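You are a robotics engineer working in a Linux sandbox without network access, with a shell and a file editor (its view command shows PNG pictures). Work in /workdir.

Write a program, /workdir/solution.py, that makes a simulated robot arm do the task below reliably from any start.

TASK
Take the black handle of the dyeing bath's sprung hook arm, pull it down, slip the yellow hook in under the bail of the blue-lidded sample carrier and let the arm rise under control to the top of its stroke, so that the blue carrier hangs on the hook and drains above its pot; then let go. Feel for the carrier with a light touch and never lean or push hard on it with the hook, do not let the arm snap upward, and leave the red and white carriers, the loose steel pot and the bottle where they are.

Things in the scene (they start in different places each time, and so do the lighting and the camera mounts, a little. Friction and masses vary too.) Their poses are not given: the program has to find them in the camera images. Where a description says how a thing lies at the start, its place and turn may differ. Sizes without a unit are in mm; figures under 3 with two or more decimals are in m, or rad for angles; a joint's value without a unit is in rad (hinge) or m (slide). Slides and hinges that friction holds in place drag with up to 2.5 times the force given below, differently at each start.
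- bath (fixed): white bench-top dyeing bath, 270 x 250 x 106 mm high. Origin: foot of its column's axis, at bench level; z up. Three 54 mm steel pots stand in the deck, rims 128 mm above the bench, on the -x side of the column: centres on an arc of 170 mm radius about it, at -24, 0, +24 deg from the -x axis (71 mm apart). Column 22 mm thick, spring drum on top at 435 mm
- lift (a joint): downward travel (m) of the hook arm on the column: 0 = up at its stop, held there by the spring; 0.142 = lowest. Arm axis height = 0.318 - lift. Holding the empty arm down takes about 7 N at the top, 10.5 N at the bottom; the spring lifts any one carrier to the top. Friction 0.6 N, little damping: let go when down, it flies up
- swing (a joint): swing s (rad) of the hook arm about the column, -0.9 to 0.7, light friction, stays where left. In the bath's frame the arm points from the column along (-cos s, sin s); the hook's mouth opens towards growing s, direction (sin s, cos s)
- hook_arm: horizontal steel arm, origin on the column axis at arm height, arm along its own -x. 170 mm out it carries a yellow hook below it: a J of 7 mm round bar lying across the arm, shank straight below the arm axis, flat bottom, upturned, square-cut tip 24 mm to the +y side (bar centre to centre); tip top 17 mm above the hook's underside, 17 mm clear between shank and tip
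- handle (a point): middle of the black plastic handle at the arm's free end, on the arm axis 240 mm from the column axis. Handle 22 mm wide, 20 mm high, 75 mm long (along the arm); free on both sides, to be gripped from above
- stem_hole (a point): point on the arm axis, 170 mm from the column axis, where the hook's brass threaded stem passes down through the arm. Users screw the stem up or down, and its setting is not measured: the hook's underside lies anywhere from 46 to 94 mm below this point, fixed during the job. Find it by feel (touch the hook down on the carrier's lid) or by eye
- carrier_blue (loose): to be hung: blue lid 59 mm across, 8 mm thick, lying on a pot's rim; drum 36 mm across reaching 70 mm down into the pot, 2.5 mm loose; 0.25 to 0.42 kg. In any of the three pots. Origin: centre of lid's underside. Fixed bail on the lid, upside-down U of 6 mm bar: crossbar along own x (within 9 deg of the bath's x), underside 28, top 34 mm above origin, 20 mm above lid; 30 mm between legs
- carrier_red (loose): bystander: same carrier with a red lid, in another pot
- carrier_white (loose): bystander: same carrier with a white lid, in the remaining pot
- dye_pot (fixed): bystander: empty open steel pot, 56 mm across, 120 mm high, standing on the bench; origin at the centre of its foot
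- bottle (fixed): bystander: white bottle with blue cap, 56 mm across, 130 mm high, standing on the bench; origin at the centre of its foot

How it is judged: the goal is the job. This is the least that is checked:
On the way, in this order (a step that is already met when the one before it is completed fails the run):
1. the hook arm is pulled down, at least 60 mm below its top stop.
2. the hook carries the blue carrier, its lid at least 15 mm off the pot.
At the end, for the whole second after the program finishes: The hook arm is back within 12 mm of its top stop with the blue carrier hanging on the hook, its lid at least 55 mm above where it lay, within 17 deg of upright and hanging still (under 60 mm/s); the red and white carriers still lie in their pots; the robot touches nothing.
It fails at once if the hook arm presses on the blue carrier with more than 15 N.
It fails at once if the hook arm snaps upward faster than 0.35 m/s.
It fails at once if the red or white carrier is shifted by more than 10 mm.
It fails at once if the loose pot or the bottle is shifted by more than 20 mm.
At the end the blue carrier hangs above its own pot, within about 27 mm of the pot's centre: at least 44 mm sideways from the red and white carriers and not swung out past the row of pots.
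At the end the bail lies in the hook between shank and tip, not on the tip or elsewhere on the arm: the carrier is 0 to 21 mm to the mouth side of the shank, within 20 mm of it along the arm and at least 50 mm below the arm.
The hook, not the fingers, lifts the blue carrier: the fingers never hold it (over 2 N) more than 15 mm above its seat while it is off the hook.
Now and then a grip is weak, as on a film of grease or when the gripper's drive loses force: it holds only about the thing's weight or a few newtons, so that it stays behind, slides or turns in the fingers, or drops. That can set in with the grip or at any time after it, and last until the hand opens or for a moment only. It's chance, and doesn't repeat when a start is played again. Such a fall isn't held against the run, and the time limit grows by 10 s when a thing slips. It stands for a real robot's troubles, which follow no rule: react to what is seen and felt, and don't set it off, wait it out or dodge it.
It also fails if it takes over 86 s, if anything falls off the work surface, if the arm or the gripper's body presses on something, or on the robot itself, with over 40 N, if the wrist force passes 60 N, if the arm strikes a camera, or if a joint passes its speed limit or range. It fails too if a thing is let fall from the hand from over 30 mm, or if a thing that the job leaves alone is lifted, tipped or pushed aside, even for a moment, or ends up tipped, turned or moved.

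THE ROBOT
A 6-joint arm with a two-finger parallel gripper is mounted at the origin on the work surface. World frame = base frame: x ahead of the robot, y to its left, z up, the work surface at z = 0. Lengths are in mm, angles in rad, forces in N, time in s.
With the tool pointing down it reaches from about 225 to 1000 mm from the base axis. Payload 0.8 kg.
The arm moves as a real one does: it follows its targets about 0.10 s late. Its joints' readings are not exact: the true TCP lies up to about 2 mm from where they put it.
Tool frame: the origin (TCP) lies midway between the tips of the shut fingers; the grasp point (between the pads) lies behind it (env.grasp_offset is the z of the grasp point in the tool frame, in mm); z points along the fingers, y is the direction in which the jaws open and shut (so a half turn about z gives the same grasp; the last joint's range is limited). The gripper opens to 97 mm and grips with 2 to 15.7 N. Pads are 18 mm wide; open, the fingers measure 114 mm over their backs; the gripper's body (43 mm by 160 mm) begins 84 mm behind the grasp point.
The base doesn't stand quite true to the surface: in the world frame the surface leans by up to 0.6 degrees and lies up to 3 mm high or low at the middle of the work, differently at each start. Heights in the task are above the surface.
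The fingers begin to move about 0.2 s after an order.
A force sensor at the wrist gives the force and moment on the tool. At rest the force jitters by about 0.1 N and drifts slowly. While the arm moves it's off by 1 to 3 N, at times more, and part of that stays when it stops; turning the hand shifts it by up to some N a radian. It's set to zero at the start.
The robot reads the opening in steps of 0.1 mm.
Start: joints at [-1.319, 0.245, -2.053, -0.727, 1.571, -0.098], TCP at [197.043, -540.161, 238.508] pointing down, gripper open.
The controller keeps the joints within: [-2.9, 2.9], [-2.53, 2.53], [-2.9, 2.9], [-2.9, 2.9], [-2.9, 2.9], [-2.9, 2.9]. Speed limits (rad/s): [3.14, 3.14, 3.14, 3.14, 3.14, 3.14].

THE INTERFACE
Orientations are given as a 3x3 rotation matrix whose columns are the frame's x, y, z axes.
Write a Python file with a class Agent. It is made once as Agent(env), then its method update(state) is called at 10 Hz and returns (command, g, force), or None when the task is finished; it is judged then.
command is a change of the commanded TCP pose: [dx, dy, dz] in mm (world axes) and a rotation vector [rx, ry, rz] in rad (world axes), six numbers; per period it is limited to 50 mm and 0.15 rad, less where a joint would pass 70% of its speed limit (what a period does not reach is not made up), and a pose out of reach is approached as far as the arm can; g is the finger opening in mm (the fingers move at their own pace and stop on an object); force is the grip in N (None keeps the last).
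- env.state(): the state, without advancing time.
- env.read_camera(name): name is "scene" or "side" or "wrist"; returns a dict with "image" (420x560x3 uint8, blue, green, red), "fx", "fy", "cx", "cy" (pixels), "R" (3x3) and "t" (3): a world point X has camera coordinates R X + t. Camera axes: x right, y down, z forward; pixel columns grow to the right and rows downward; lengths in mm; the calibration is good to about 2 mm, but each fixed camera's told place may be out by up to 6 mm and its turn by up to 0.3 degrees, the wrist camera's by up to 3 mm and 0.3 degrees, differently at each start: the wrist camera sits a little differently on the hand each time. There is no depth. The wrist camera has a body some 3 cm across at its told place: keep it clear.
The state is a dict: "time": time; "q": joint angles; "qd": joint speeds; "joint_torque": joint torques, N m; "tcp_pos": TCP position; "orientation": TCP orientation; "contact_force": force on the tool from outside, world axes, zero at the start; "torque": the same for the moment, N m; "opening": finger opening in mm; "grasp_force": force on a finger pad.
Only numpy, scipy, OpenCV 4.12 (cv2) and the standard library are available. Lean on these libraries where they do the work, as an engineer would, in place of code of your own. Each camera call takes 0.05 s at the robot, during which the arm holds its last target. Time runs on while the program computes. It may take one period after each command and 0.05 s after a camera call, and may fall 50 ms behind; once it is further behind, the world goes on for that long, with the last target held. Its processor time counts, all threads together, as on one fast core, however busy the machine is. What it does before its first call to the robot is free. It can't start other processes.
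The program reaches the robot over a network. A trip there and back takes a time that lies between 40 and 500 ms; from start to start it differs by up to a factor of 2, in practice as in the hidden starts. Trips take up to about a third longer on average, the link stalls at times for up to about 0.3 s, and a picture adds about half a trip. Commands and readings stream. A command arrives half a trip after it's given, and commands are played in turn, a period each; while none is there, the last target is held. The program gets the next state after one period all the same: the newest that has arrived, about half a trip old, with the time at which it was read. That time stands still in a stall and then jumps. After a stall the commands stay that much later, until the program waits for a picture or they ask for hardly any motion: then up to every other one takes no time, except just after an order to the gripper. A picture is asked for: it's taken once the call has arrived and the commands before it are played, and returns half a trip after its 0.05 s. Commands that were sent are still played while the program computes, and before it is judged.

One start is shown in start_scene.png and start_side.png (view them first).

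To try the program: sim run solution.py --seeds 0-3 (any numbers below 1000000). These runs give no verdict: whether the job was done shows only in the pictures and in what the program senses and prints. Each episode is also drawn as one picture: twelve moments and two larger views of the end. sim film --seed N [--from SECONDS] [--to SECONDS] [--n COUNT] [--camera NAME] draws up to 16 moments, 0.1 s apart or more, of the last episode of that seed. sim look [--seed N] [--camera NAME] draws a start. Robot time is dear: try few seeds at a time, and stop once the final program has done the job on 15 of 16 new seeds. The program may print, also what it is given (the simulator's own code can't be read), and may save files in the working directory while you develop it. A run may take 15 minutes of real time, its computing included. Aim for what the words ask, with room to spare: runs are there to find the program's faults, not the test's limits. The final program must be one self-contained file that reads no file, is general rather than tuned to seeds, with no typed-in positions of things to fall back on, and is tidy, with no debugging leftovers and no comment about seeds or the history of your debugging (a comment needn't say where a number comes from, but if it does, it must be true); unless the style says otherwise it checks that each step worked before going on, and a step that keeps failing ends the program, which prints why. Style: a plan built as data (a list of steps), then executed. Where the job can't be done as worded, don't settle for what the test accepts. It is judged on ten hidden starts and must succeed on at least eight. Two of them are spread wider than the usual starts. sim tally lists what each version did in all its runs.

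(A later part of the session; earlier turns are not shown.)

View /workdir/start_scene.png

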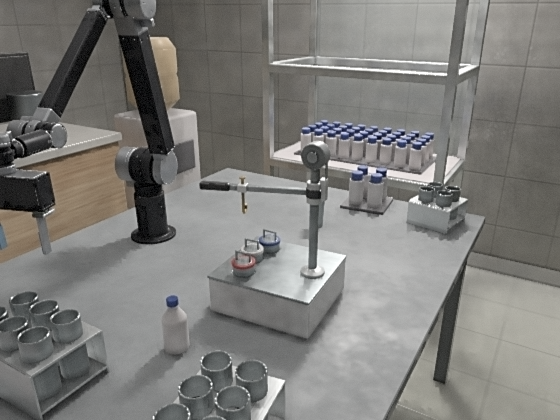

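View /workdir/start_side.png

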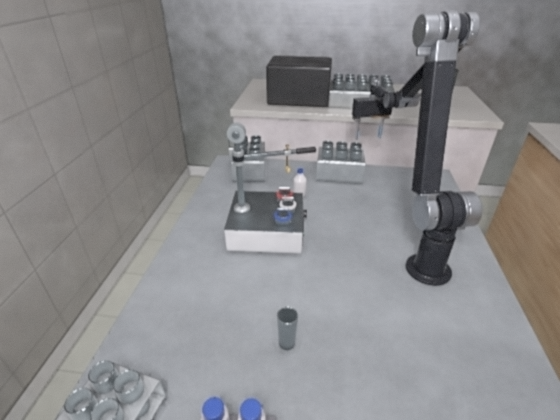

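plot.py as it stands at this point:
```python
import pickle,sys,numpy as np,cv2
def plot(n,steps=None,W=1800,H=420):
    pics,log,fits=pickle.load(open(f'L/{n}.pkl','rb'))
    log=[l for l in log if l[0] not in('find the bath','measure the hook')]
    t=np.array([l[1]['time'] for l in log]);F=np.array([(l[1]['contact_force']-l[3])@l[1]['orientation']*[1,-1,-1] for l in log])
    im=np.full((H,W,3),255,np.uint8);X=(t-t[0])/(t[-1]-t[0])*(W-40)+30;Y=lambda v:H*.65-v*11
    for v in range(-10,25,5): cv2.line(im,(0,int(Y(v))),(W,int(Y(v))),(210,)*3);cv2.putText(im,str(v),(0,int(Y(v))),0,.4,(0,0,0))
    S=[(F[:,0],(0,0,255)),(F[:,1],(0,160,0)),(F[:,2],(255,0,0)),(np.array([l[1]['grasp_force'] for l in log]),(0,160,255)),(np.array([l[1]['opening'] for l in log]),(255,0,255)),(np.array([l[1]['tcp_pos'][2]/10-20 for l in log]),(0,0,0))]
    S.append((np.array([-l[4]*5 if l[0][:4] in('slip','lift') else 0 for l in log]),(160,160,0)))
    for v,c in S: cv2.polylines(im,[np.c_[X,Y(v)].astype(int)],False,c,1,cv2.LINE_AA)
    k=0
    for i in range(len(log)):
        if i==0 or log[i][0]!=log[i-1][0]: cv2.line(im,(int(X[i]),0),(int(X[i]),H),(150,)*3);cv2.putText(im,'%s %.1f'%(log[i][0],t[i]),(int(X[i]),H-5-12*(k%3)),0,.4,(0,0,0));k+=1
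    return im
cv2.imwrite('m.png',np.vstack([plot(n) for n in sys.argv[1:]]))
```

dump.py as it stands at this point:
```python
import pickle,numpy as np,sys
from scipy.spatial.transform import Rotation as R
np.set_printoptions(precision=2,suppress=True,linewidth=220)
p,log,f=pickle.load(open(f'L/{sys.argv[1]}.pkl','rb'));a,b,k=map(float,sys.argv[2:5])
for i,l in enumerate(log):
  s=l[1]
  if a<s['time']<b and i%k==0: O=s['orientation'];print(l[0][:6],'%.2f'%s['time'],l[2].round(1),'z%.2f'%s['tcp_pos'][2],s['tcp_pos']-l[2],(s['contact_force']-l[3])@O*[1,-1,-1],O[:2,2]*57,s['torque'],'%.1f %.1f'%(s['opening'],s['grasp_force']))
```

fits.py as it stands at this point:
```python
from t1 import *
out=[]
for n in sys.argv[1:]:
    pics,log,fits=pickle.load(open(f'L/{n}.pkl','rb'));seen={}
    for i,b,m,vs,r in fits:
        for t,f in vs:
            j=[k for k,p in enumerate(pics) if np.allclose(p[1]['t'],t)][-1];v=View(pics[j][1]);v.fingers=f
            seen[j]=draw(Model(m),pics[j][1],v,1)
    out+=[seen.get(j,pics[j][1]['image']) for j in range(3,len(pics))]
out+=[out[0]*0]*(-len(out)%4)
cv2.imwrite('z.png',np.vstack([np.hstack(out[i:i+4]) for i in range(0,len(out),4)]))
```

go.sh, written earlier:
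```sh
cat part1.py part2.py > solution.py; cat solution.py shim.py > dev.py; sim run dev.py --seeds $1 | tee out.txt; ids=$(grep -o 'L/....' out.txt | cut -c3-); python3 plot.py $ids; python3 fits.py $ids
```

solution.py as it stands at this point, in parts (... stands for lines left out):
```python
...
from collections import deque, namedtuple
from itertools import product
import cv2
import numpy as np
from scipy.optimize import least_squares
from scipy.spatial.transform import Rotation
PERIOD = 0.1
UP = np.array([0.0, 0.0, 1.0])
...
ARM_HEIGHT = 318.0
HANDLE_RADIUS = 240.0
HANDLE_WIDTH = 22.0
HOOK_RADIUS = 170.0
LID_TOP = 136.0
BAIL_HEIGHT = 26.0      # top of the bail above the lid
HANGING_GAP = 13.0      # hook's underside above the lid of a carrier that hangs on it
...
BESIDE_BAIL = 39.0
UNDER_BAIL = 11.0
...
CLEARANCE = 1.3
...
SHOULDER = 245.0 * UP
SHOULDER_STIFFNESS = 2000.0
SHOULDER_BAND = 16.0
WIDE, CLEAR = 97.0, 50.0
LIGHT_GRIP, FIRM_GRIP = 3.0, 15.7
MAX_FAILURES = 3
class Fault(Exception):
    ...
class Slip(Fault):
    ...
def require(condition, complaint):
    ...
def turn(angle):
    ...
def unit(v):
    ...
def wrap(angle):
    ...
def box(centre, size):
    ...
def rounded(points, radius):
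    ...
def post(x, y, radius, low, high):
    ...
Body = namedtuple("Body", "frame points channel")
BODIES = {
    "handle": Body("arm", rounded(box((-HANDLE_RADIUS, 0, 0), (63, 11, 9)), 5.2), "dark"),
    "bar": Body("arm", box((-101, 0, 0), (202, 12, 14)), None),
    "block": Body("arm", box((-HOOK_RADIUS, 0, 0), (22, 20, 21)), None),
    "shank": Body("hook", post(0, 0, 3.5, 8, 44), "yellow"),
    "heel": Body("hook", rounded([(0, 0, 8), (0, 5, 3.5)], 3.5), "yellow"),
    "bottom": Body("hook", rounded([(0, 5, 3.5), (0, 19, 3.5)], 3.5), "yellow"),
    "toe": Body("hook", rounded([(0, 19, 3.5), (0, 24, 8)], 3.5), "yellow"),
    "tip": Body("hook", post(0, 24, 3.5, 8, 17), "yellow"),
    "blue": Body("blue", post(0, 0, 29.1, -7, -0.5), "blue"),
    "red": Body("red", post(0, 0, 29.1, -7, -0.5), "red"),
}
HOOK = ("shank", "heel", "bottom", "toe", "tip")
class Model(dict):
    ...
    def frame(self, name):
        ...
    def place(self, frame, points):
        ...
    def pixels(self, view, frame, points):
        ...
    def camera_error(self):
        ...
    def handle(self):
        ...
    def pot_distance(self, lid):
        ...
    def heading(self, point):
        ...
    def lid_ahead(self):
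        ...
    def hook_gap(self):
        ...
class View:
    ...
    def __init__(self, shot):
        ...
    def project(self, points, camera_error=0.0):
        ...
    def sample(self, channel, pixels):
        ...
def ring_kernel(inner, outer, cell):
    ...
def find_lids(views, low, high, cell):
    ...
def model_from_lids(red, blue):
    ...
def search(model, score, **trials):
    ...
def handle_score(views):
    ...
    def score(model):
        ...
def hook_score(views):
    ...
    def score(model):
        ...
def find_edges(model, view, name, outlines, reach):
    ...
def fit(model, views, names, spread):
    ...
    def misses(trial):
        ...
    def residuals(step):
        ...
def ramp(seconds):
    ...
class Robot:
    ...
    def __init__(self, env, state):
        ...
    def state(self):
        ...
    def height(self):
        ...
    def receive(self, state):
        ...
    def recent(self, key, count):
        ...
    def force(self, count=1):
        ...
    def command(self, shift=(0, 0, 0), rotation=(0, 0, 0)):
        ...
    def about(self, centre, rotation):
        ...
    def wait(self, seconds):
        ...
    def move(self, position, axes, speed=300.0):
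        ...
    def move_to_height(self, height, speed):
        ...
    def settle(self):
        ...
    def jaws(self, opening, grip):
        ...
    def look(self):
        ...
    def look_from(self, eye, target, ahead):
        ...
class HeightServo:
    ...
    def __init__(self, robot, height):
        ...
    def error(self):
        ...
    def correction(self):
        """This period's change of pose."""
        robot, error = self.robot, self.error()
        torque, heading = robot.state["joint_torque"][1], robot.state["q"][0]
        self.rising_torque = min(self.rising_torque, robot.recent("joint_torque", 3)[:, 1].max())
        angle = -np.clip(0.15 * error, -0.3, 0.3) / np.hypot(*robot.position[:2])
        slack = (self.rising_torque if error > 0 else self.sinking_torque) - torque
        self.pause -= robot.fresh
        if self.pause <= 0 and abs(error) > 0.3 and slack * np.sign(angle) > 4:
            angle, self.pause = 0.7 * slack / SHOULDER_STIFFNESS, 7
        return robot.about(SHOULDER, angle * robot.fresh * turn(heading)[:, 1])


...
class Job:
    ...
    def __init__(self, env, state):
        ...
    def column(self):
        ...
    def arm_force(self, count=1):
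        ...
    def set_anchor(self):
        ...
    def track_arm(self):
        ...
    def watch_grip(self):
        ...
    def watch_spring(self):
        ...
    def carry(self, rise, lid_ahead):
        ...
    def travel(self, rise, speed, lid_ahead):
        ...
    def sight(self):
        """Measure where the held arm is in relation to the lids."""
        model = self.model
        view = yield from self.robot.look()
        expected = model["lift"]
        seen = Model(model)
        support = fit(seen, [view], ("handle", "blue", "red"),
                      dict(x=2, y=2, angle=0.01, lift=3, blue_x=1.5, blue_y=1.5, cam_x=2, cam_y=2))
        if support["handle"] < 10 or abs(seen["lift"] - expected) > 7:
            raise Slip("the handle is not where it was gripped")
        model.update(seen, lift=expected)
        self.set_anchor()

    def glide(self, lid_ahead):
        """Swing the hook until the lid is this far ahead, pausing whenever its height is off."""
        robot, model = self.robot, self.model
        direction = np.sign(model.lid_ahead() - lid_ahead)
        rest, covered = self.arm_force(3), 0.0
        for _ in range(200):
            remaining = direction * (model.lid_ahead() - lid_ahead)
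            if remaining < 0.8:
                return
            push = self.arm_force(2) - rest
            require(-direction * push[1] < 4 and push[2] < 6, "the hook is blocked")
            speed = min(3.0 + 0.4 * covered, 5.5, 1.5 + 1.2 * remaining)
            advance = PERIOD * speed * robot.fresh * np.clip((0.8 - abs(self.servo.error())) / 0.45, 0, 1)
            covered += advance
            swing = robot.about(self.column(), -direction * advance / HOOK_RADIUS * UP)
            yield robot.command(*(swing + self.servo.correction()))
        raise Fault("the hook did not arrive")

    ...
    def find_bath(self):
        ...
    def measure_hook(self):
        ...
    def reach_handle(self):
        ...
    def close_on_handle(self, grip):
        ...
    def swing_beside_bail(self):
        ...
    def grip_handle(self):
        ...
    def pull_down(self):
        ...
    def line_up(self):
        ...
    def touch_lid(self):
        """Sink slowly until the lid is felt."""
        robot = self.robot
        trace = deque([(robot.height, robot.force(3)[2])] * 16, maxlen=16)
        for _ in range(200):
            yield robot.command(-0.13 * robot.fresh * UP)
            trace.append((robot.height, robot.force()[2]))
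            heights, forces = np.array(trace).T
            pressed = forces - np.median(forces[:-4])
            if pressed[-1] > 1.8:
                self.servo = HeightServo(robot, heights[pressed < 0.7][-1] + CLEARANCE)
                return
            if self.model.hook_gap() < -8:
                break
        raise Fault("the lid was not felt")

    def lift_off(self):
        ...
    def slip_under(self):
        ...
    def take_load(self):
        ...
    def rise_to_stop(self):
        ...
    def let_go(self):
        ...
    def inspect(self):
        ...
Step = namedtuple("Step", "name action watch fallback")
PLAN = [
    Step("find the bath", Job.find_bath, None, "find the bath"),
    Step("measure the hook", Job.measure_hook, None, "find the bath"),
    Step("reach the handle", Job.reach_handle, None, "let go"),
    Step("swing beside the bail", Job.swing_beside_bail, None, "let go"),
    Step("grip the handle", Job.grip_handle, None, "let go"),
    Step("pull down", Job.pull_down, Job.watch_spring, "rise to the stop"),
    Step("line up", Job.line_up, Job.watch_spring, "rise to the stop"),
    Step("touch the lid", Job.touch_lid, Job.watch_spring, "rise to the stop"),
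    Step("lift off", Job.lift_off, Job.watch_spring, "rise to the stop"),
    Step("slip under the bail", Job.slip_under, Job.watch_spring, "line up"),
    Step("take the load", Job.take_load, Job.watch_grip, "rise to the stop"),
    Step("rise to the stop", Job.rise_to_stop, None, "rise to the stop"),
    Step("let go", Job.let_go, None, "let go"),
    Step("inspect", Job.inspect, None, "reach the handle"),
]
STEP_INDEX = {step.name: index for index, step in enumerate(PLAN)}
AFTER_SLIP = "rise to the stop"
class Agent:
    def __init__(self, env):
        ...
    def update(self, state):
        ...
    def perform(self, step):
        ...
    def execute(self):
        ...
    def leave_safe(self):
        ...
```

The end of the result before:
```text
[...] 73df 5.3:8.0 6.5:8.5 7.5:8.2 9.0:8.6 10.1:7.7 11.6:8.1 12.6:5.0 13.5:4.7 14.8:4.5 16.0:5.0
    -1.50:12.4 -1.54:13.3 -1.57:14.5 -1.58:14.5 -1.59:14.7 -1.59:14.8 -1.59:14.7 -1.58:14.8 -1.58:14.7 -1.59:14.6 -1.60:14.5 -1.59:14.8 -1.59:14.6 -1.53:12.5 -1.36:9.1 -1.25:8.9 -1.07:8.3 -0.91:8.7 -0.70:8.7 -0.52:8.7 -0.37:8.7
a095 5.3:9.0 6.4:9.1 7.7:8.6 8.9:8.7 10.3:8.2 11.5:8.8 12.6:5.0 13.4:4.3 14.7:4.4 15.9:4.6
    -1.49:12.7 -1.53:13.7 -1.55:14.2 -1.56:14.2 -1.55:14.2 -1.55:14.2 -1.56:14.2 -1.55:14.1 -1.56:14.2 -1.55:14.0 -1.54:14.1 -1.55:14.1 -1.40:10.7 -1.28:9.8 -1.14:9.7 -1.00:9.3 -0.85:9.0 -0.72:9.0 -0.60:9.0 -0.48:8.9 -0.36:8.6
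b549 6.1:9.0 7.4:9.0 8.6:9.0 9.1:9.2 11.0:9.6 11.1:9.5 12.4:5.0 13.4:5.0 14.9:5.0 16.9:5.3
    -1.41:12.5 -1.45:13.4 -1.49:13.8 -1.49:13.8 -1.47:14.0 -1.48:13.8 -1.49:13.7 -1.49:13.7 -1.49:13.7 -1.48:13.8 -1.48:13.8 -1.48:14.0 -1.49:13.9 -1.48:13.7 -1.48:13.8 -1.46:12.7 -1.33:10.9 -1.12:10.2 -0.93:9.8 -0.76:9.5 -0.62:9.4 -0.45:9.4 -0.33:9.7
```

```bash
cd /workdir; bash go.sh 20-27 | grep -v drawn
```

```text
seed 20: ran (47.48 s, 0.06 s of it while the program computed)
  peaks (forces smoothed over 0.04 s; joint_speed as a share of its limit): {'wrist_N': 15.73, 'joint_speed': 0.38}
  printed:
    /workdir/L/a4f7.pkl
    Done: the blue carrier hangs on the hook.
    0.0 find | 5.2 measure | 10.7 reach | 13.3 swing | 16.7 grip | 17.7 pull [a39.0 g121.9] | 21.0 line [a41.3 g31.1] | 24.1 touch [a39.5 g5.7] | 28.1 lift [a39.6 g0.8] | 30.3 slip [a39.6 g2.0] | 36.9 take [a10.0 g2.2] | 39.6 rise [a9.9 g26.5] | 43.3 let [a10.7 g120.5] | 45.3 inspect
       zerr all -0.20..0.02  under -0.05..0.02  press 4.9
       [36, 42, 42, 33, 23] dlift 0.0 ahead 81.8->81.8 gap 121.9 pot 170.6 drop 60.1 [ 1.5 -1.2 -0.8] -2.6
       [27, 51, 30] dlift -3.6 ahead 39.5->41.3 gap 34.7 pot 169.8 drop 60.1 [ 1.8  0.2 -0.8] -2.6
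       [27, 63, 39] dlift -3.4 ahead 10.2->10.0 gap 5.6 pot 169.6 drop 60.1 [ 3.3  0.7 -0.8] -2.6
       [82] dlift 2.1 ahead 12.6->10.5 gap 119.8 pot 169.4 drop 60.1 [ 3.3  0.7 -0.8] -2.6
       [67] dlift 0.0 ahead 10.9->9.6 gap 17.5 pot 171.1 drop 60.1 [ 3.3  0.7 -0.8] -2.6
seed 21: ran (48.53 s, 0.05 s of it while the program computed)
  peaks (forces smoothed over 0.04 s; joint_speed as a share of its limit): {'wrist_N': 15.73, 'joint_speed': 0.41}
  printed:
    /workdir/L/5443.pkl
    Done: the blue carrier hangs on the hook.
    0.0 find | 5.7 measure | 10.6 reach | 13.1 swing | 16.8 grip | 17.9 pull [a39.0 g91.0] | 20.6 line [a38.6 g34.1] | 23.9 touch [a38.6 g4.8] | 28.4 lift [a38.5 g-0.3] | 30.6 slip [a38.6 g1.0] | 37.9 take [a11.2 g1.2] | 41.0 rise [a11.9 g25.2] | 44.4 let [a12.2 g89.7] | 46.3 inspect
       zerr all -0.20..1.74  under 0.08..0.17  press 4.4
       [59, 41, 41, 39, 50] dlift 0.0 ahead 120.5->120.5 gap 91.0 pot 169.7 drop 91.0 [-0.7 -0.2  0.1] -2.6
       [22, 40, 89] dlift -2.3 ahead 37.5->38.6 gap 36.4 pot 169.3 drop 91.0 [0.3 0.4 0.1] -2.6
       [28, 45, 90] dlift -2.0 ahead 10.6->11.2 gap 3.2 pot 169.5 drop 91.0 [0.4 0.6 0.1] -2.6
       [81] dlift 4.8 ahead 12.6->12.3 gap 86.3 pot 170.8 drop 91.0 [0.4 0.6 0.1] -2.6
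       [65] dlift 0.0 ahead 8.9->10.9 gap 14.9 pot 170.8 drop 91.0 [0.4 0.6 0.1] -2.6
seed 22: ran (46.47 s, 0.06 s of it while the program computed)
  peaks (forces smoothed over 0.04 s; joint_speed as a share of its limit): {'wrist_N': 14.4, 'joint_speed': 0.42}
  printed:
    /workdir/L/40d1.pkl
    Done: the blue carrier hangs on the hook.
    0.0 find | 4.6 measure | 10.2 reach | 12.7 swing | 15.8 grip | 16.8 pull [a39.0 g92.6] | 19.5 line [a41.5 g34.8] | 22.8 touch [a39.6 g4.8] | 27.4 lift [a39.7 g-0.4] | 29.9 slip [a39.6 g0.8] | 36.0 take [a9.9 g0.9] | 38.8 rise [a9.1 g25.7] | 42.3 let [a8.3 g91.3] | 44.3 inspect
       zerr all -0.19..-0.02  under -0.16..-0.11  press 3.5
       [60, 43, 44, 43, 58] dlift 0.0 ahead 21.4->21.4 gap 92.6 pot 172.8 drop 89.4 [-0.5 -1.3 -2.5] -2.2
       [24, 37, 90] dlift -0.9 ahead 40.4->41.5 gap 35.7 pot 170.2 drop 89.4 [ 1.  -1.4 -2.5] -2.2
       [25, 41, 90] dlift -1.0 ahead 10.6->9.9 gap 1.9 pot 169.2 drop 89.4 [ 0.7 -1.1 -2.5] -2.2
       [82] dlift 4.4 ahead 7.6->8.5 gap 88.3 pot 170.3 drop 89.4 [ 0.7 -1.1 -2.5] -2.2
       [63] dlift 0.0 ahead 10.8->9.5 gap 15.0 pot 170.5 drop 89.4 [ 0.7 -1.1 -2.5] -2.2
seed 23: ran (44.41 s, 0.06 s of it while the program computed)
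  peaks (forces smoothed over 0.04 s; joint_speed as a share of its limit): {'wrist_N': 14.8, 'joint_speed': 0.39}
  printed:
    /workdir/L/5c1e.pkl
    Done: the blue carrier hangs on the hook.
    0.0 find | 5.3 measure | 10.1 reach | 12.7 swing | 12.7 grip | 14.1 pull [a39.2 g107.8] | 17.2 line [a40.3 g30.4] | 20.3 touch [a39.4 g5.3] | 24.1 lift [a39.4 g0.9] | 26.3 slip [a39.4 g2.1] | 33.5 take [a9.5 g2.3] | 36.6 rise [a10.4 g27.0] | 40.1 let [a11.3 g107.8] | 42.1 inspect
       zerr all -0.23..1.12  under -0.04..0.08  press 4.0
       [55, 43, 43, 40, 42] dlift 0.0 ahead 39.2->39.2 gap 107.8 pot 170.9 drop 74.2 [-0.3 -0.8 -0.7] -1.8
       [22, 46, 62] dlift -0.6 ahead 38.6->40.3 gap 31.0 pot 169.6 drop 74.2 [ 0.3  0.5 -0.7] -1.8
       [19, 38, 36] dlift -1.3 ahead 10.4->9.5 gap 3.6 pot 169.8 drop 74.2 [-0.5  1.3 -0.7] -1.8
       [81] dlift 1.6 ahead 10.9->12.0 gap 106.2 pot 168.8 drop 74.2 [-0.5  1.3 -0.7] -1.8
       [68] dlift 0.0 ahead 11.3->10.3 gap 13.4 pot 170.3 drop 74.2 [-0.5  1.3 -0.7] -1.8
seed 24: ran (47.33 s, 0.06 s of it while the program computed)
  peaks (forces smoothed over 0.04 s; joint_speed as a share of its limit): {'wrist_N': 12.77, 'joint_speed': 0.41}
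  printed:
    /workdir/L/f5ea.pkl
    Done: the blue carrier hangs on the hook.
    0.0 find | 5.0 measure | 10.1 reach | 12.6 swing | 16.4 grip | 17.4 pull [a39.0 g120.3] | 20.7 line [a42.2 g34.6] | 24.7 touch [a39.5 g5.1] | 28.0 lift [a39.7 g1.5] | 30.4 slip [a39.6 g2.7] | 36.6 take [a9.3 g2.8] | 39.5 rise [a9.6 g27.0] | 43.3 let [a8.7 g119.8] | 45.2 inspect
       zerr all -0.23..0.06  under -0.13..-0.08  press 2.3
       [37, 42, 42, 33, 24] dlift 0.0 ahead -42.2->-42.2 gap 120.3 pot 170.4 drop 61.7 [ 1.2 -0.9 -1.4] -2.0
       [30, 43, 36] dlift -1.6 ahead 40.0->42.2 gap 36.2 pot 169.7 drop 61.7 [ 5.4 -1.9 -1.4] -2.0
       [30, 44, 56] dlift -2.2 ahead 10.2->9.3 gap 5.0 pot 170.4 drop 61.7 [ 4.1 -1.7 -1.4] -2.0
       [82] dlift 3.6 ahead 9.1->8.5 gap 116.6 pot 169.6 drop 61.7 [ 4.1 -1.7 -1.4] -2.0
       [68] dlift 0.0 ahead 11.7->9.0 gap 17.9 pot 170.7 drop 61.7 [ 4.1 -1.7 -1.4] -2.0
seed 25: ran (47.57 s, 0.06 s of it while the program computed)
  peaks (forces smoothed over 0.04 s; joint_speed as a share of its limit): {'wrist_N': 16.91, 'joint_speed': 0.43}
  printed:
    /workdir/L/c948.pkl
    Done: the blue carrier hangs on the hook.
    0.0 find | 4.7 measure | 9.5 reach | 12.0 swing | 15.8 grip | 16.8 pull [a39.0 g124.3] | 20.2 line [a40.1 g32.8] | 23.3 touch [a39.6 g5.5] | 27.4 lift [a39.6 g0.5] | 29.5 slip [a39.7 g1.7] | 36.6 take [a10.1 g1.9] | 39.3 rise [a10.0 g26.2] | 43.5 let [a10.0 g123.0] | 45.4 inspect
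       zerr all -1.14..0.30  under -1.14..-0.06  press 3.7
       [29, 42, 43, 28, 18] dlift 0.0 ahead -50.0->-50.0 gap 124.3 pot 172.5 drop 57.7 [ 1.2  1.7 -1.9] -2.0
       [31, 48, 28] dlift -2.4 ahead 39.9->40.1 gap 35.2 pot 170.2 drop 57.7 [ 1.9  0.4 -1.9] -2.0
       [26, 48, 35] dlift -1.8 ahead 10.7->10.1 gap 3.7 pot 170.1 drop 57.7 [ 2.   0.7 -1.9] -2.0
       [82] dlift 2.3 ahead 8.6->10.2 gap 121.9 pot 171.0 drop 57.7 [ 2.   0.7 -1.9] -2.0
       [68] dlift 0.0 ahead 10.9->10.2 gap 15.2 pot 170.9 drop 57.7 [ 2.   0.7 -1.9] -2.0
seed 26: ran (45.76 s, 0.07 s of it while the program computed)
  peaks (forces smoothed over 0.04 s; joint_speed as a share of its limit): {'wrist_N': 15.21, 'joint_speed': 0.42}
  printed:
    /workdir/L/b8c9.pkl
    Done: the blue carrier hangs on the hook.
    0.0 find | 4.6 measure | 9.8 reach | 12.3 swing | 15.9 grip | 16.9 pull [a39.0 g94.0] | 19.7 line [a40.4 g31.6] | 22.7 touch [a39.5 g5.8] | 27.4 lift [a39.5 g0.5] | 29.6 slip [a39.5 g1.7] | 36.0 take [a10.8 g1.9] | 38.8 rise [a10.8 g26.2] | 41.6 let [a10.6 g93.3] | 43.6 inspect
       zerr all -0.19..0.07  under -0.03..0.03  press 4.2
       [59, 39, 39, 37, 50] dlift 0.0 ahead 97.4->97.4 gap 94.0 pot 171.1 drop 88.0 [ 1.3 -2.7 -2.1] -2.6
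       [26, 42, 69] dlift -4.4 ahead 39.2->40.4 gap 36.1 pot 170.5 drop 88.0 [ 0.3 -1.1 -2.1] -2.6
       [26, 42, 41] dlift -4.4 ahead 10.6->10.8 gap 6.3 pot 170.3 drop 88.0 [ 0.  -0.7 -2.1] -2.6
       [82] dlift 1.1 ahead 12.6->10.4 gap 93.0 pot 170.8 drop 88.0 [ 0.  -0.7 -2.1] -2.6
       [66] dlift 0.0 ahead 10.8->10.7 gap 15.8 pot 171.9 drop 88.0 [ 0.  -0.7 -2.1] -2.6
seed 27: ran (46.45 s, 0.05 s of it while the program computed)
  peaks (forces smoothed over 0.04 s; joint_speed as a share of its limit): {'wrist_N': 12.9, 'joint_speed': 0.5}
  printed:
    /workdir/L/9496.pkl
    Done: the blue carrier hangs on the hook.
    0.0 find | 4.8 measure | 9.7 reach | 12.2 swing | 15.8 grip | 16.7 pull [a39.0 g99.4] | 19.6 line [a42.2 g35.7] | 23.3 touch [a39.5 g5.2] | 27.5 lift [a39.7 g0.4] | 30.0 slip [a39.6 g1.7] | 36.1 take [a10.9 g1.7] | 39.1 rise [a8.5 g27.8] | 42.5 let [a8.5 g98.5] | 44.5 inspect
       zerr all -0.20..0.08  under -0.15..-0.10  press 2.7
       [60, 43, 32, 34, 47] dlift 0.0 ahead -32.0->-32.0 gap 99.4 pot 170.9 drop 82.6 [-1.   0.5 -2.3] -1.8
       [31, 47, 0] dlift 0.7 ahead 40.2->42.2 gap 35.0 pot 169.9 drop 82.6 [ 0.5  0.7 -2.3] -1.8
       [30, 54, 0] dlift -1.3 ahead 10.9->10.9 gap 3.0 pot 170.1 drop 82.6 [ 0.5  0.2 -2.3] -1.8
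       [82] dlift 4.1 ahead 9.9->8.6 gap 95.3 pot 169.2 drop 82.6 [ 0.5  0.2 -2.3] -1.8
       [67] dlift 0.0 ahead 11.0->8.8 gap 16.3 pot 170.1 drop 82.6 [ 0.5  0.2 -2.3] -1.8
8 run
```

```bash
cd /workdir; python3 plot.py 5443 c948 5c1e; python3 dump.py c948 30 36 2 | cut -c1-110; ls -t pics | head -8
```

View /workdir/m.png

```bash
cd /workdir; sim film --seed 25 --from 44 --to 48.5 --n 4 --camera scene; sim tally
```

```text
slip u 30.20 [ 407.8 -117.3  178.4] z182.96 [ 5.4  -7.6   4.58] [-2.15  1.26  9.59] [ 1.04 -0.41] [0.25 0.5  0
slip u 30.40 [ 407.7 -116.1  178.4] z182.67 [ 5.4  -7.76  4.28] [-2.81  1.81 10.03] [ 1.02 -0.4 ] [0.24 0.59 0
slip u 30.60 [ 407.6 -115.   178.5] z182.36 [ 5.37 -7.83  3.87] [-3.32  1.57 10.88] [ 0.98 -0.39] [0.24 0.64 0
slip u 30.79 [ 407.7 -114.6  180. ] z181.99 [ 5.01 -6.96  1.96] [-2.97  1.17 10.02] [ 0.94 -0.37] [0.23 0.64 0
slip u 30.98 [ 407.8 -114.6  180.3] z181.71 [ 4.83 -5.92  1.37] [-3.37  1.12 10.89] [ 0.9  -0.35] [0.22 0.62 0
slip u 31.18 [ 407.8 -114.7  180.7] z181.64 [ 4.75 -5.6   0.98] [-3.56  1.48 10.67] [ 0.9  -0.35] [0.21 0.63 0
slip u 31.40 [ 407.8 -114.5  180.9] z182.09 [ 4.72 -5.76  1.15] [-3.09  1.45  9.82] [ 0.95 -0.37] [0.2  0.59 0
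slip u 31.60 [ 407.7 -113.6  181.1] z182.33 [ 4.8  -6.65  1.24] [-2.82  1.52  9.49] [ 0.98 -0.38] [0.2  0.56 0
slip u 31.80 [ 407.6 -112.1  181.2] z182.54 [ 4.93 -7.85  1.37] [-2.88  1.59  9.1 ] [ 1.   -0.39] [0.21 0.58 0
slip u 32.00 [ 407.4 -110.5  181.2] z182.62 [ 4.93 -8.22  1.4 ] [-3.03  1.16  8.99] [ 1.01 -0.39] [0.19 0.6  0
slip u 32.20 [ 407.3 -109.   181.3] z182.66 [ 4.9 -8.2  1.4] [-2.79  0.91  9.33] [ 1.   -0.39] [0.17 0.63 0.51
slip u 32.39 [ 407.1 -107.4  181.3] z182.65 [ 4.85 -8.2   1.36] [-2.72  1.07  9.54] [ 0.99 -0.38] [0.16 0.64 0
slip u 32.58 [ 407.  -105.9  181.3] z182.65 [ 4.81 -8.23  1.33] [-2.93  0.83  9.81] [ 0.99 -0.38] [0.15 0.66 0
slip u 32.80 [ 406.9 -104.3  181.4] z182.65 [ 4.76 -8.05  1.29] [-2.87  0.88  9.95] [ 0.99 -0.38] [0.14 0.71 0
slip u 32.99 [ 406.8 -102.8  181.4] z182.65 [ 4.71 -8.05  1.26] [-3.32  0.95  9.33] [ 0.99 -0.37] [0.14 0.73 0
slip u 33.19 [ 406.7 -101.2  181.4] z182.64 [ 4.66 -7.99  1.21] [-3.49  1.1   9.39] [ 0.99 -0.37] [0.12 0.75 0
slip u 33.40 [406.6 -99.7 181.5] z182.64 [ 4.62 -7.88  1.18] [-3.72  1.07  9.34] [ 0.99 -0.37] [0.11 0.78 0.46
slip u 33.60 [406.5 -98.1 181.5] z182.65 [ 4.59 -7.82  1.16] [-3.66  1.03  9.41] [ 0.98 -0.36] [0.11 0.8  0.46
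slip u 33.78 [406.5 -96.5 181.5] z182.66 [ 4.56 -7.89  1.12] [-3.96  0.95  9.71] [ 0.98 -0.36] [0.1  0.82 0.45
slip u 33.99 [406.4 -95.  181.6] z182.67 [ 4.52 -7.83  1.11] [-3.57  1.02  9.65] [ 0.98 -0.38] [0.1  0.83 0.44
slip u 34.19 [406.4 -93.4 181.6] z182.69 [ 4.48 -7.8   1.1 ] [-4.11  0.86  9.73] [ 0.97 -0.38] [0.1  0.82 0.43
slip u 34.40 [406.3 -91.9 181.6] z182.69 [ 4.44 -7.7   1.08] [-4.56  1.04  9.7 ] [ 0.96 -0.38] [0.1  0.83 0.43
slip u 34.60 [406.3 -90.3 181.6] z182.69 [ 4.4  -7.68  1.05] [-4.22  1.24  9.38] [ 0.96 -0.39] [0.1  0.84 0.42
slip u 34.79 [406.3 -88.7 181.7] z182.69 [ 4.37 -7.71  1.03] [-4.44  0.75  9.71] [ 0.95 -0.39] [0.1  0.85 0.43
slip u 35.00 [406.3 -87.2 181.7] z182.68 [ 4.33 -7.62  1.  ] [-4.45  0.26  9.4 ] [ 0.94 -0.39] [0.11 0.85 0.41
slip u 35.20 [406.3 -85.6 181.7] z182.69 [ 4.29 -7.6   0.99] [-4.57  0.86  9.44] [ 0.95 -0.4 ] [0.09 0.9  0.41
slip u 35.40 [406.3 -84.1 181.7] z182.68 [ 4.25 -7.53  0.95] [-4.13  0.97  9.68] [ 0.94 -0.4 ] [0.09 0.92 0.4 
slip u 35.60 [406.3 -82.6 181.7] z182.69 [ 4.22 -7.42  0.94] [-4.22  0.43  9.33] [ 0.93 -0.41] [0.1  0.91 0.39
slip u 35.80 [406.3 -81.6 181.8] z182.70 [ 4.21 -6.9   0.93] [-3.97  0.74  9.14] [ 0.93 -0.42] [0.1  0.92 0.39
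slip u 35.98 [406.3 -81.2 181.8] z182.69 [ 4.2  -6.03  0.91] [-4.69  0.8   9.23] [ 0.93 -0.42] [0.1  0.93 0.39
film_34_27.png
film_34_26.png
film_34_25.png
film_34_24.png
film_34_23.png
film_34_22.png
film_34_21.png
film_34_20.png
```

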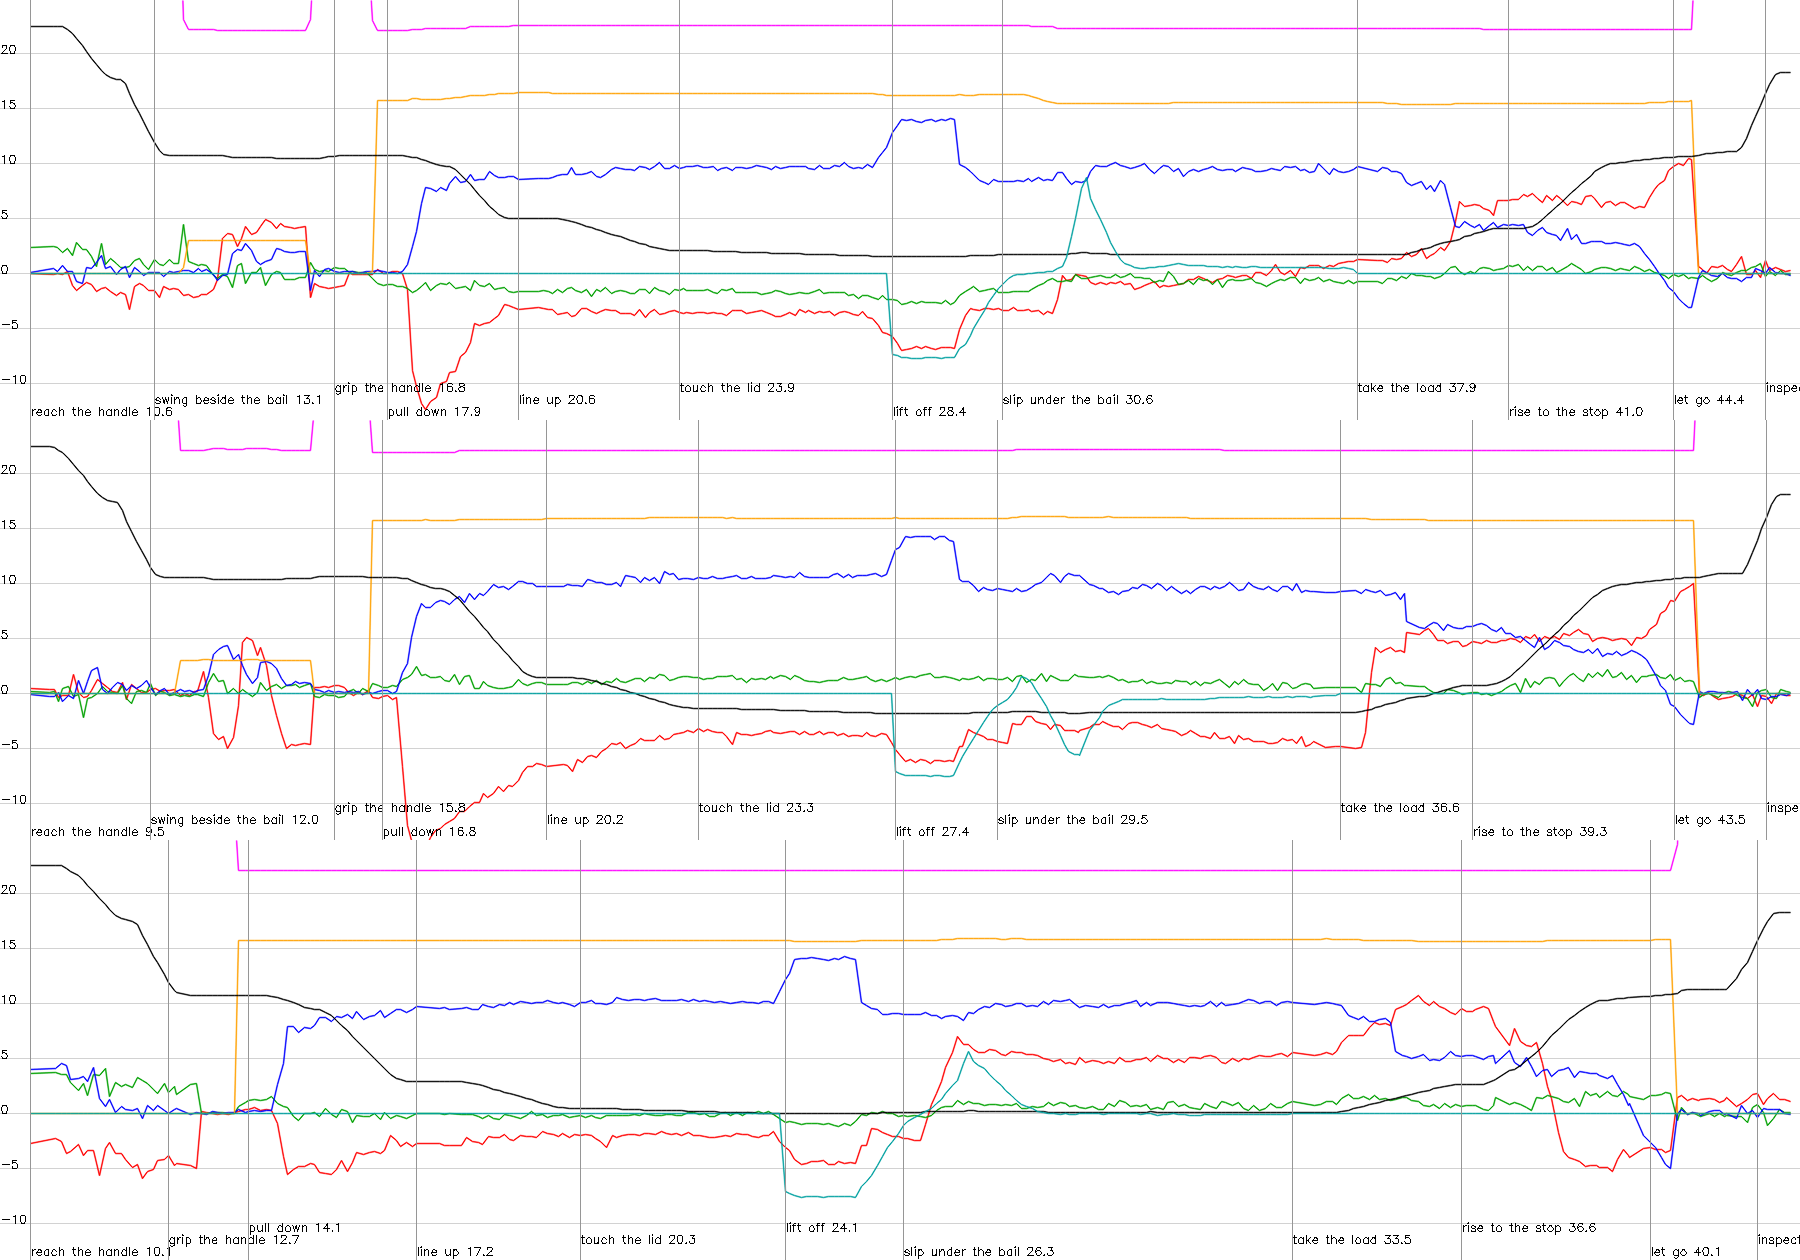

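```text
picture: /workdir/pics/part_0_25.png
version 1, p0.py: 1 runs, on seeds 1; peak wrist force 0 N, highest fall 0 mm, largest shift of a thing to be left alone 0 mm
version 2, p1.py: 3 runs, on seeds 1-3; peak wrist force 1 N, highest fall 0 mm, largest shift of a thing to be left alone 0 mm
version 3, p0.py: 10 runs, on seeds 4-13; peak wrist force 0 N, highest fall 0 mm, largest shift of a thing to be left alone 0 mm
version 4, p1.py: 3 runs, on seeds 7-9; peak wrist force 1 N, highest fall 0 mm, largest shift of a thing to be left alone 0 mm
version 5, dev.py: 2 runs, on seeds 7-8; peak wrist force 25 N, highest fall 0 mm, largest shift of a thing to be left alone 0 mm
version 6, dev.py: 3 runs, on seeds 8-10; peak wrist force 18 N, highest fall 0 mm, largest shift of a thing to be left alone 0 mm
version 7, dev.py: 4 runs, on seeds 9-12; peak wrist force 16 N, highest fall 0 mm, largest shift of a thing to be left alone 0 mm
version 8, dev.py: 8 runs, on seeds 20-27; peak wrist force 17 N, highest fall 0 mm, largest shift of a thing to be left alone 0 mm
The program as it stands hasn't run.
```

```bash
cd /workdir; python3 - <<'E'
s=open('part2.py').read()
s=s.replace("abs(error) > 0.3 and slack","abs(error) > 0.4 and slack").replace("min(3.0 + 0.4 * covered","min(2.5 + 0.3 * covered")
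s=s.replace("expected) > 7:","expected) > 8:").replace("hook_gap() < -8","hook_gap() < -11")
open('part2.py','w').write(s)
E
cat > inj.py <<'E'

_B=Agent
class Agent(_B):
    n=0;on=0;over=0
    def update(s,st):
        if s.on: st=dict(st,grasp_force=max(st['grasp_force'],15.7))
        c=super().update(st)
        if c is None or s.over: return c
        if getattr(s,'step','').startswith(INJ[0]) or s.n: s.n+=1
        if s.n>INJ[1]:
            if not s.on: print('inject at',st['time'])
            s.on=1
            if c[1]>0: s.over=1;s.on=0
            elif s.n<=INJ[1]+INJ[2]: c=(c[0],c[1],INJ[3])
        return c
E
cat > gi.sh <<'E'
cat part1.py part2.py > solution.py; i=0
for spec in "$@"; do i=$((i+1)); seed=${spec%%:*}; (cat solution.py shim.py; echo "INJ=(${spec#*:})"; cat inj.py) > inj$i.py; sim run inj$i.py --seeds $seed-$seed > o$i.txt; done
cat $(seq -f o%g.txt $i) > out.txt; grep -v '^       \[' out.txt;  ids=$(grep -o 'L/....' out.txt | cut -c3-); python3 plot.py $ids; python3 fits.py $ids
E
bash gi.sh "20:'grip',0,999,2" "22:'touch',10,999,2" "25:'take',20,999,2"
```

View /workdir/m.png

View /workdir/pics/part_0_25.png

```text
seed 20: ran (47.75 s, 0.05 s of it while the program computed)
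  peaks (forces smoothed over 0.04 s; joint_speed as a share of its limit): {'wrist_N': 15.78, 'joint_speed': 0.38}
  printed:
    /workdir/L/37e3.pkl
    inject at 16.65
    Done: the blue carrier hangs on the hook.
    0.0 find | 5.2 measure | 10.7 reach | 13.3 swing | 16.6 grip | 17.6 pull [a39.0 g121.9] | 21.0 line [a41.3 g31.1] | 24.0 touch [a39.5 g5.7] | 28.1 lift [a39.6 g0.8] | 30.1 slip [a39.6 g1.9] | 37.0 take [a9.9 g2.2] | 40.0 rise [a9.8 g26.4] | 43.6 let [a10.5 g120.6] | 45.6 inspect
       zerr all -0.29..0.02  under -0.04..0.02  press 5.1
seed 20 drawn, picture: /workdir/pics/film_35_20.png
1 run
seed 22: ran (63.38 s, 0.06 s of it while the program computed)
  peaks (forces smoothed over 0.04 s; joint_speed as a share of its limit): {'wrist_N': 15.13, 'joint_speed': 0.42}
  printed:
    /workdir/L/373e.pkl
    inject at 23.8333
    24.1 s, touch the lid: the spring's pull is not felt: the handle slides in the fingers
    28.6 s, inspect: the blue carrier does not hang in the hook
    Done: the blue carrier hangs on the hook.
    0.0 find | 4.6 measure | 10.2 reach | 12.7 swing | 15.8 grip | 16.8 pull [a39.0 g92.6] | 19.5 line [a41.5 g34.8] | 22.8 touch [a39.6 g4.8] | 24.1 rise [a38.9 g2.0] | 25.7 let [a35.7 g38.5] | 28.1 inspect | 28.6 reach | 30.3 swing | 30.3 grip | 31.7 pull [a36.6 g92.6] | 34.4 line [a39.5 g30.8] | 37.4 touch [a39.6 g5.8] | 42.5 lift [a39.6 g-0.2] | 44.9 slip [a39.6 g1.0] | 53.4 take [a10.0 g1.2] | 56.4 rise [a9.7 g25.4] | 59.3 let [a10.0 g91.2] | 61.2 inspect
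       zerr all -1.52..0.63  under -1.18..0.04  press 3.5
seed 22 drawn, picture: /workdir/pics/film_36_22.png
1 run
seed 25: ran (44.97 s, 0.07 s of it while the program computed)
  peaks (forces smoothed over 0.04 s; joint_speed as a share of its limit): {'wrist_N': 21.76, 'joint_speed': 0.43}
  printed:
    /workdir/L/44f6.pkl
    inject at 37.975
    38.5 s, take the load: the fingers lost their hold on the handle
    Done: the blue carrier hangs on the hook.
    0.0 find | 4.7 measure | 9.5 reach | 12.0 swing | 15.8 grip | 16.8 pull [a39.0 g124.3] | 20.2 line [a40.1 g32.7] | 23.2 touch [a39.6 g5.5] | 27.1 lift [a39.7 g0.8] | 29.2 slip [a39.7 g2.0] | 35.7 take [a10.2 g2.2] | 38.5 rise [a9.7 g27.6] | 40.4 let [a9.7 g74.2] | 42.9 inspect
       zerr all -0.24..0.25  under -0.14..-0.02  press 4.3
seed 25 drawn, picture: /workdir/pics/film_37_25.png
1 run
```

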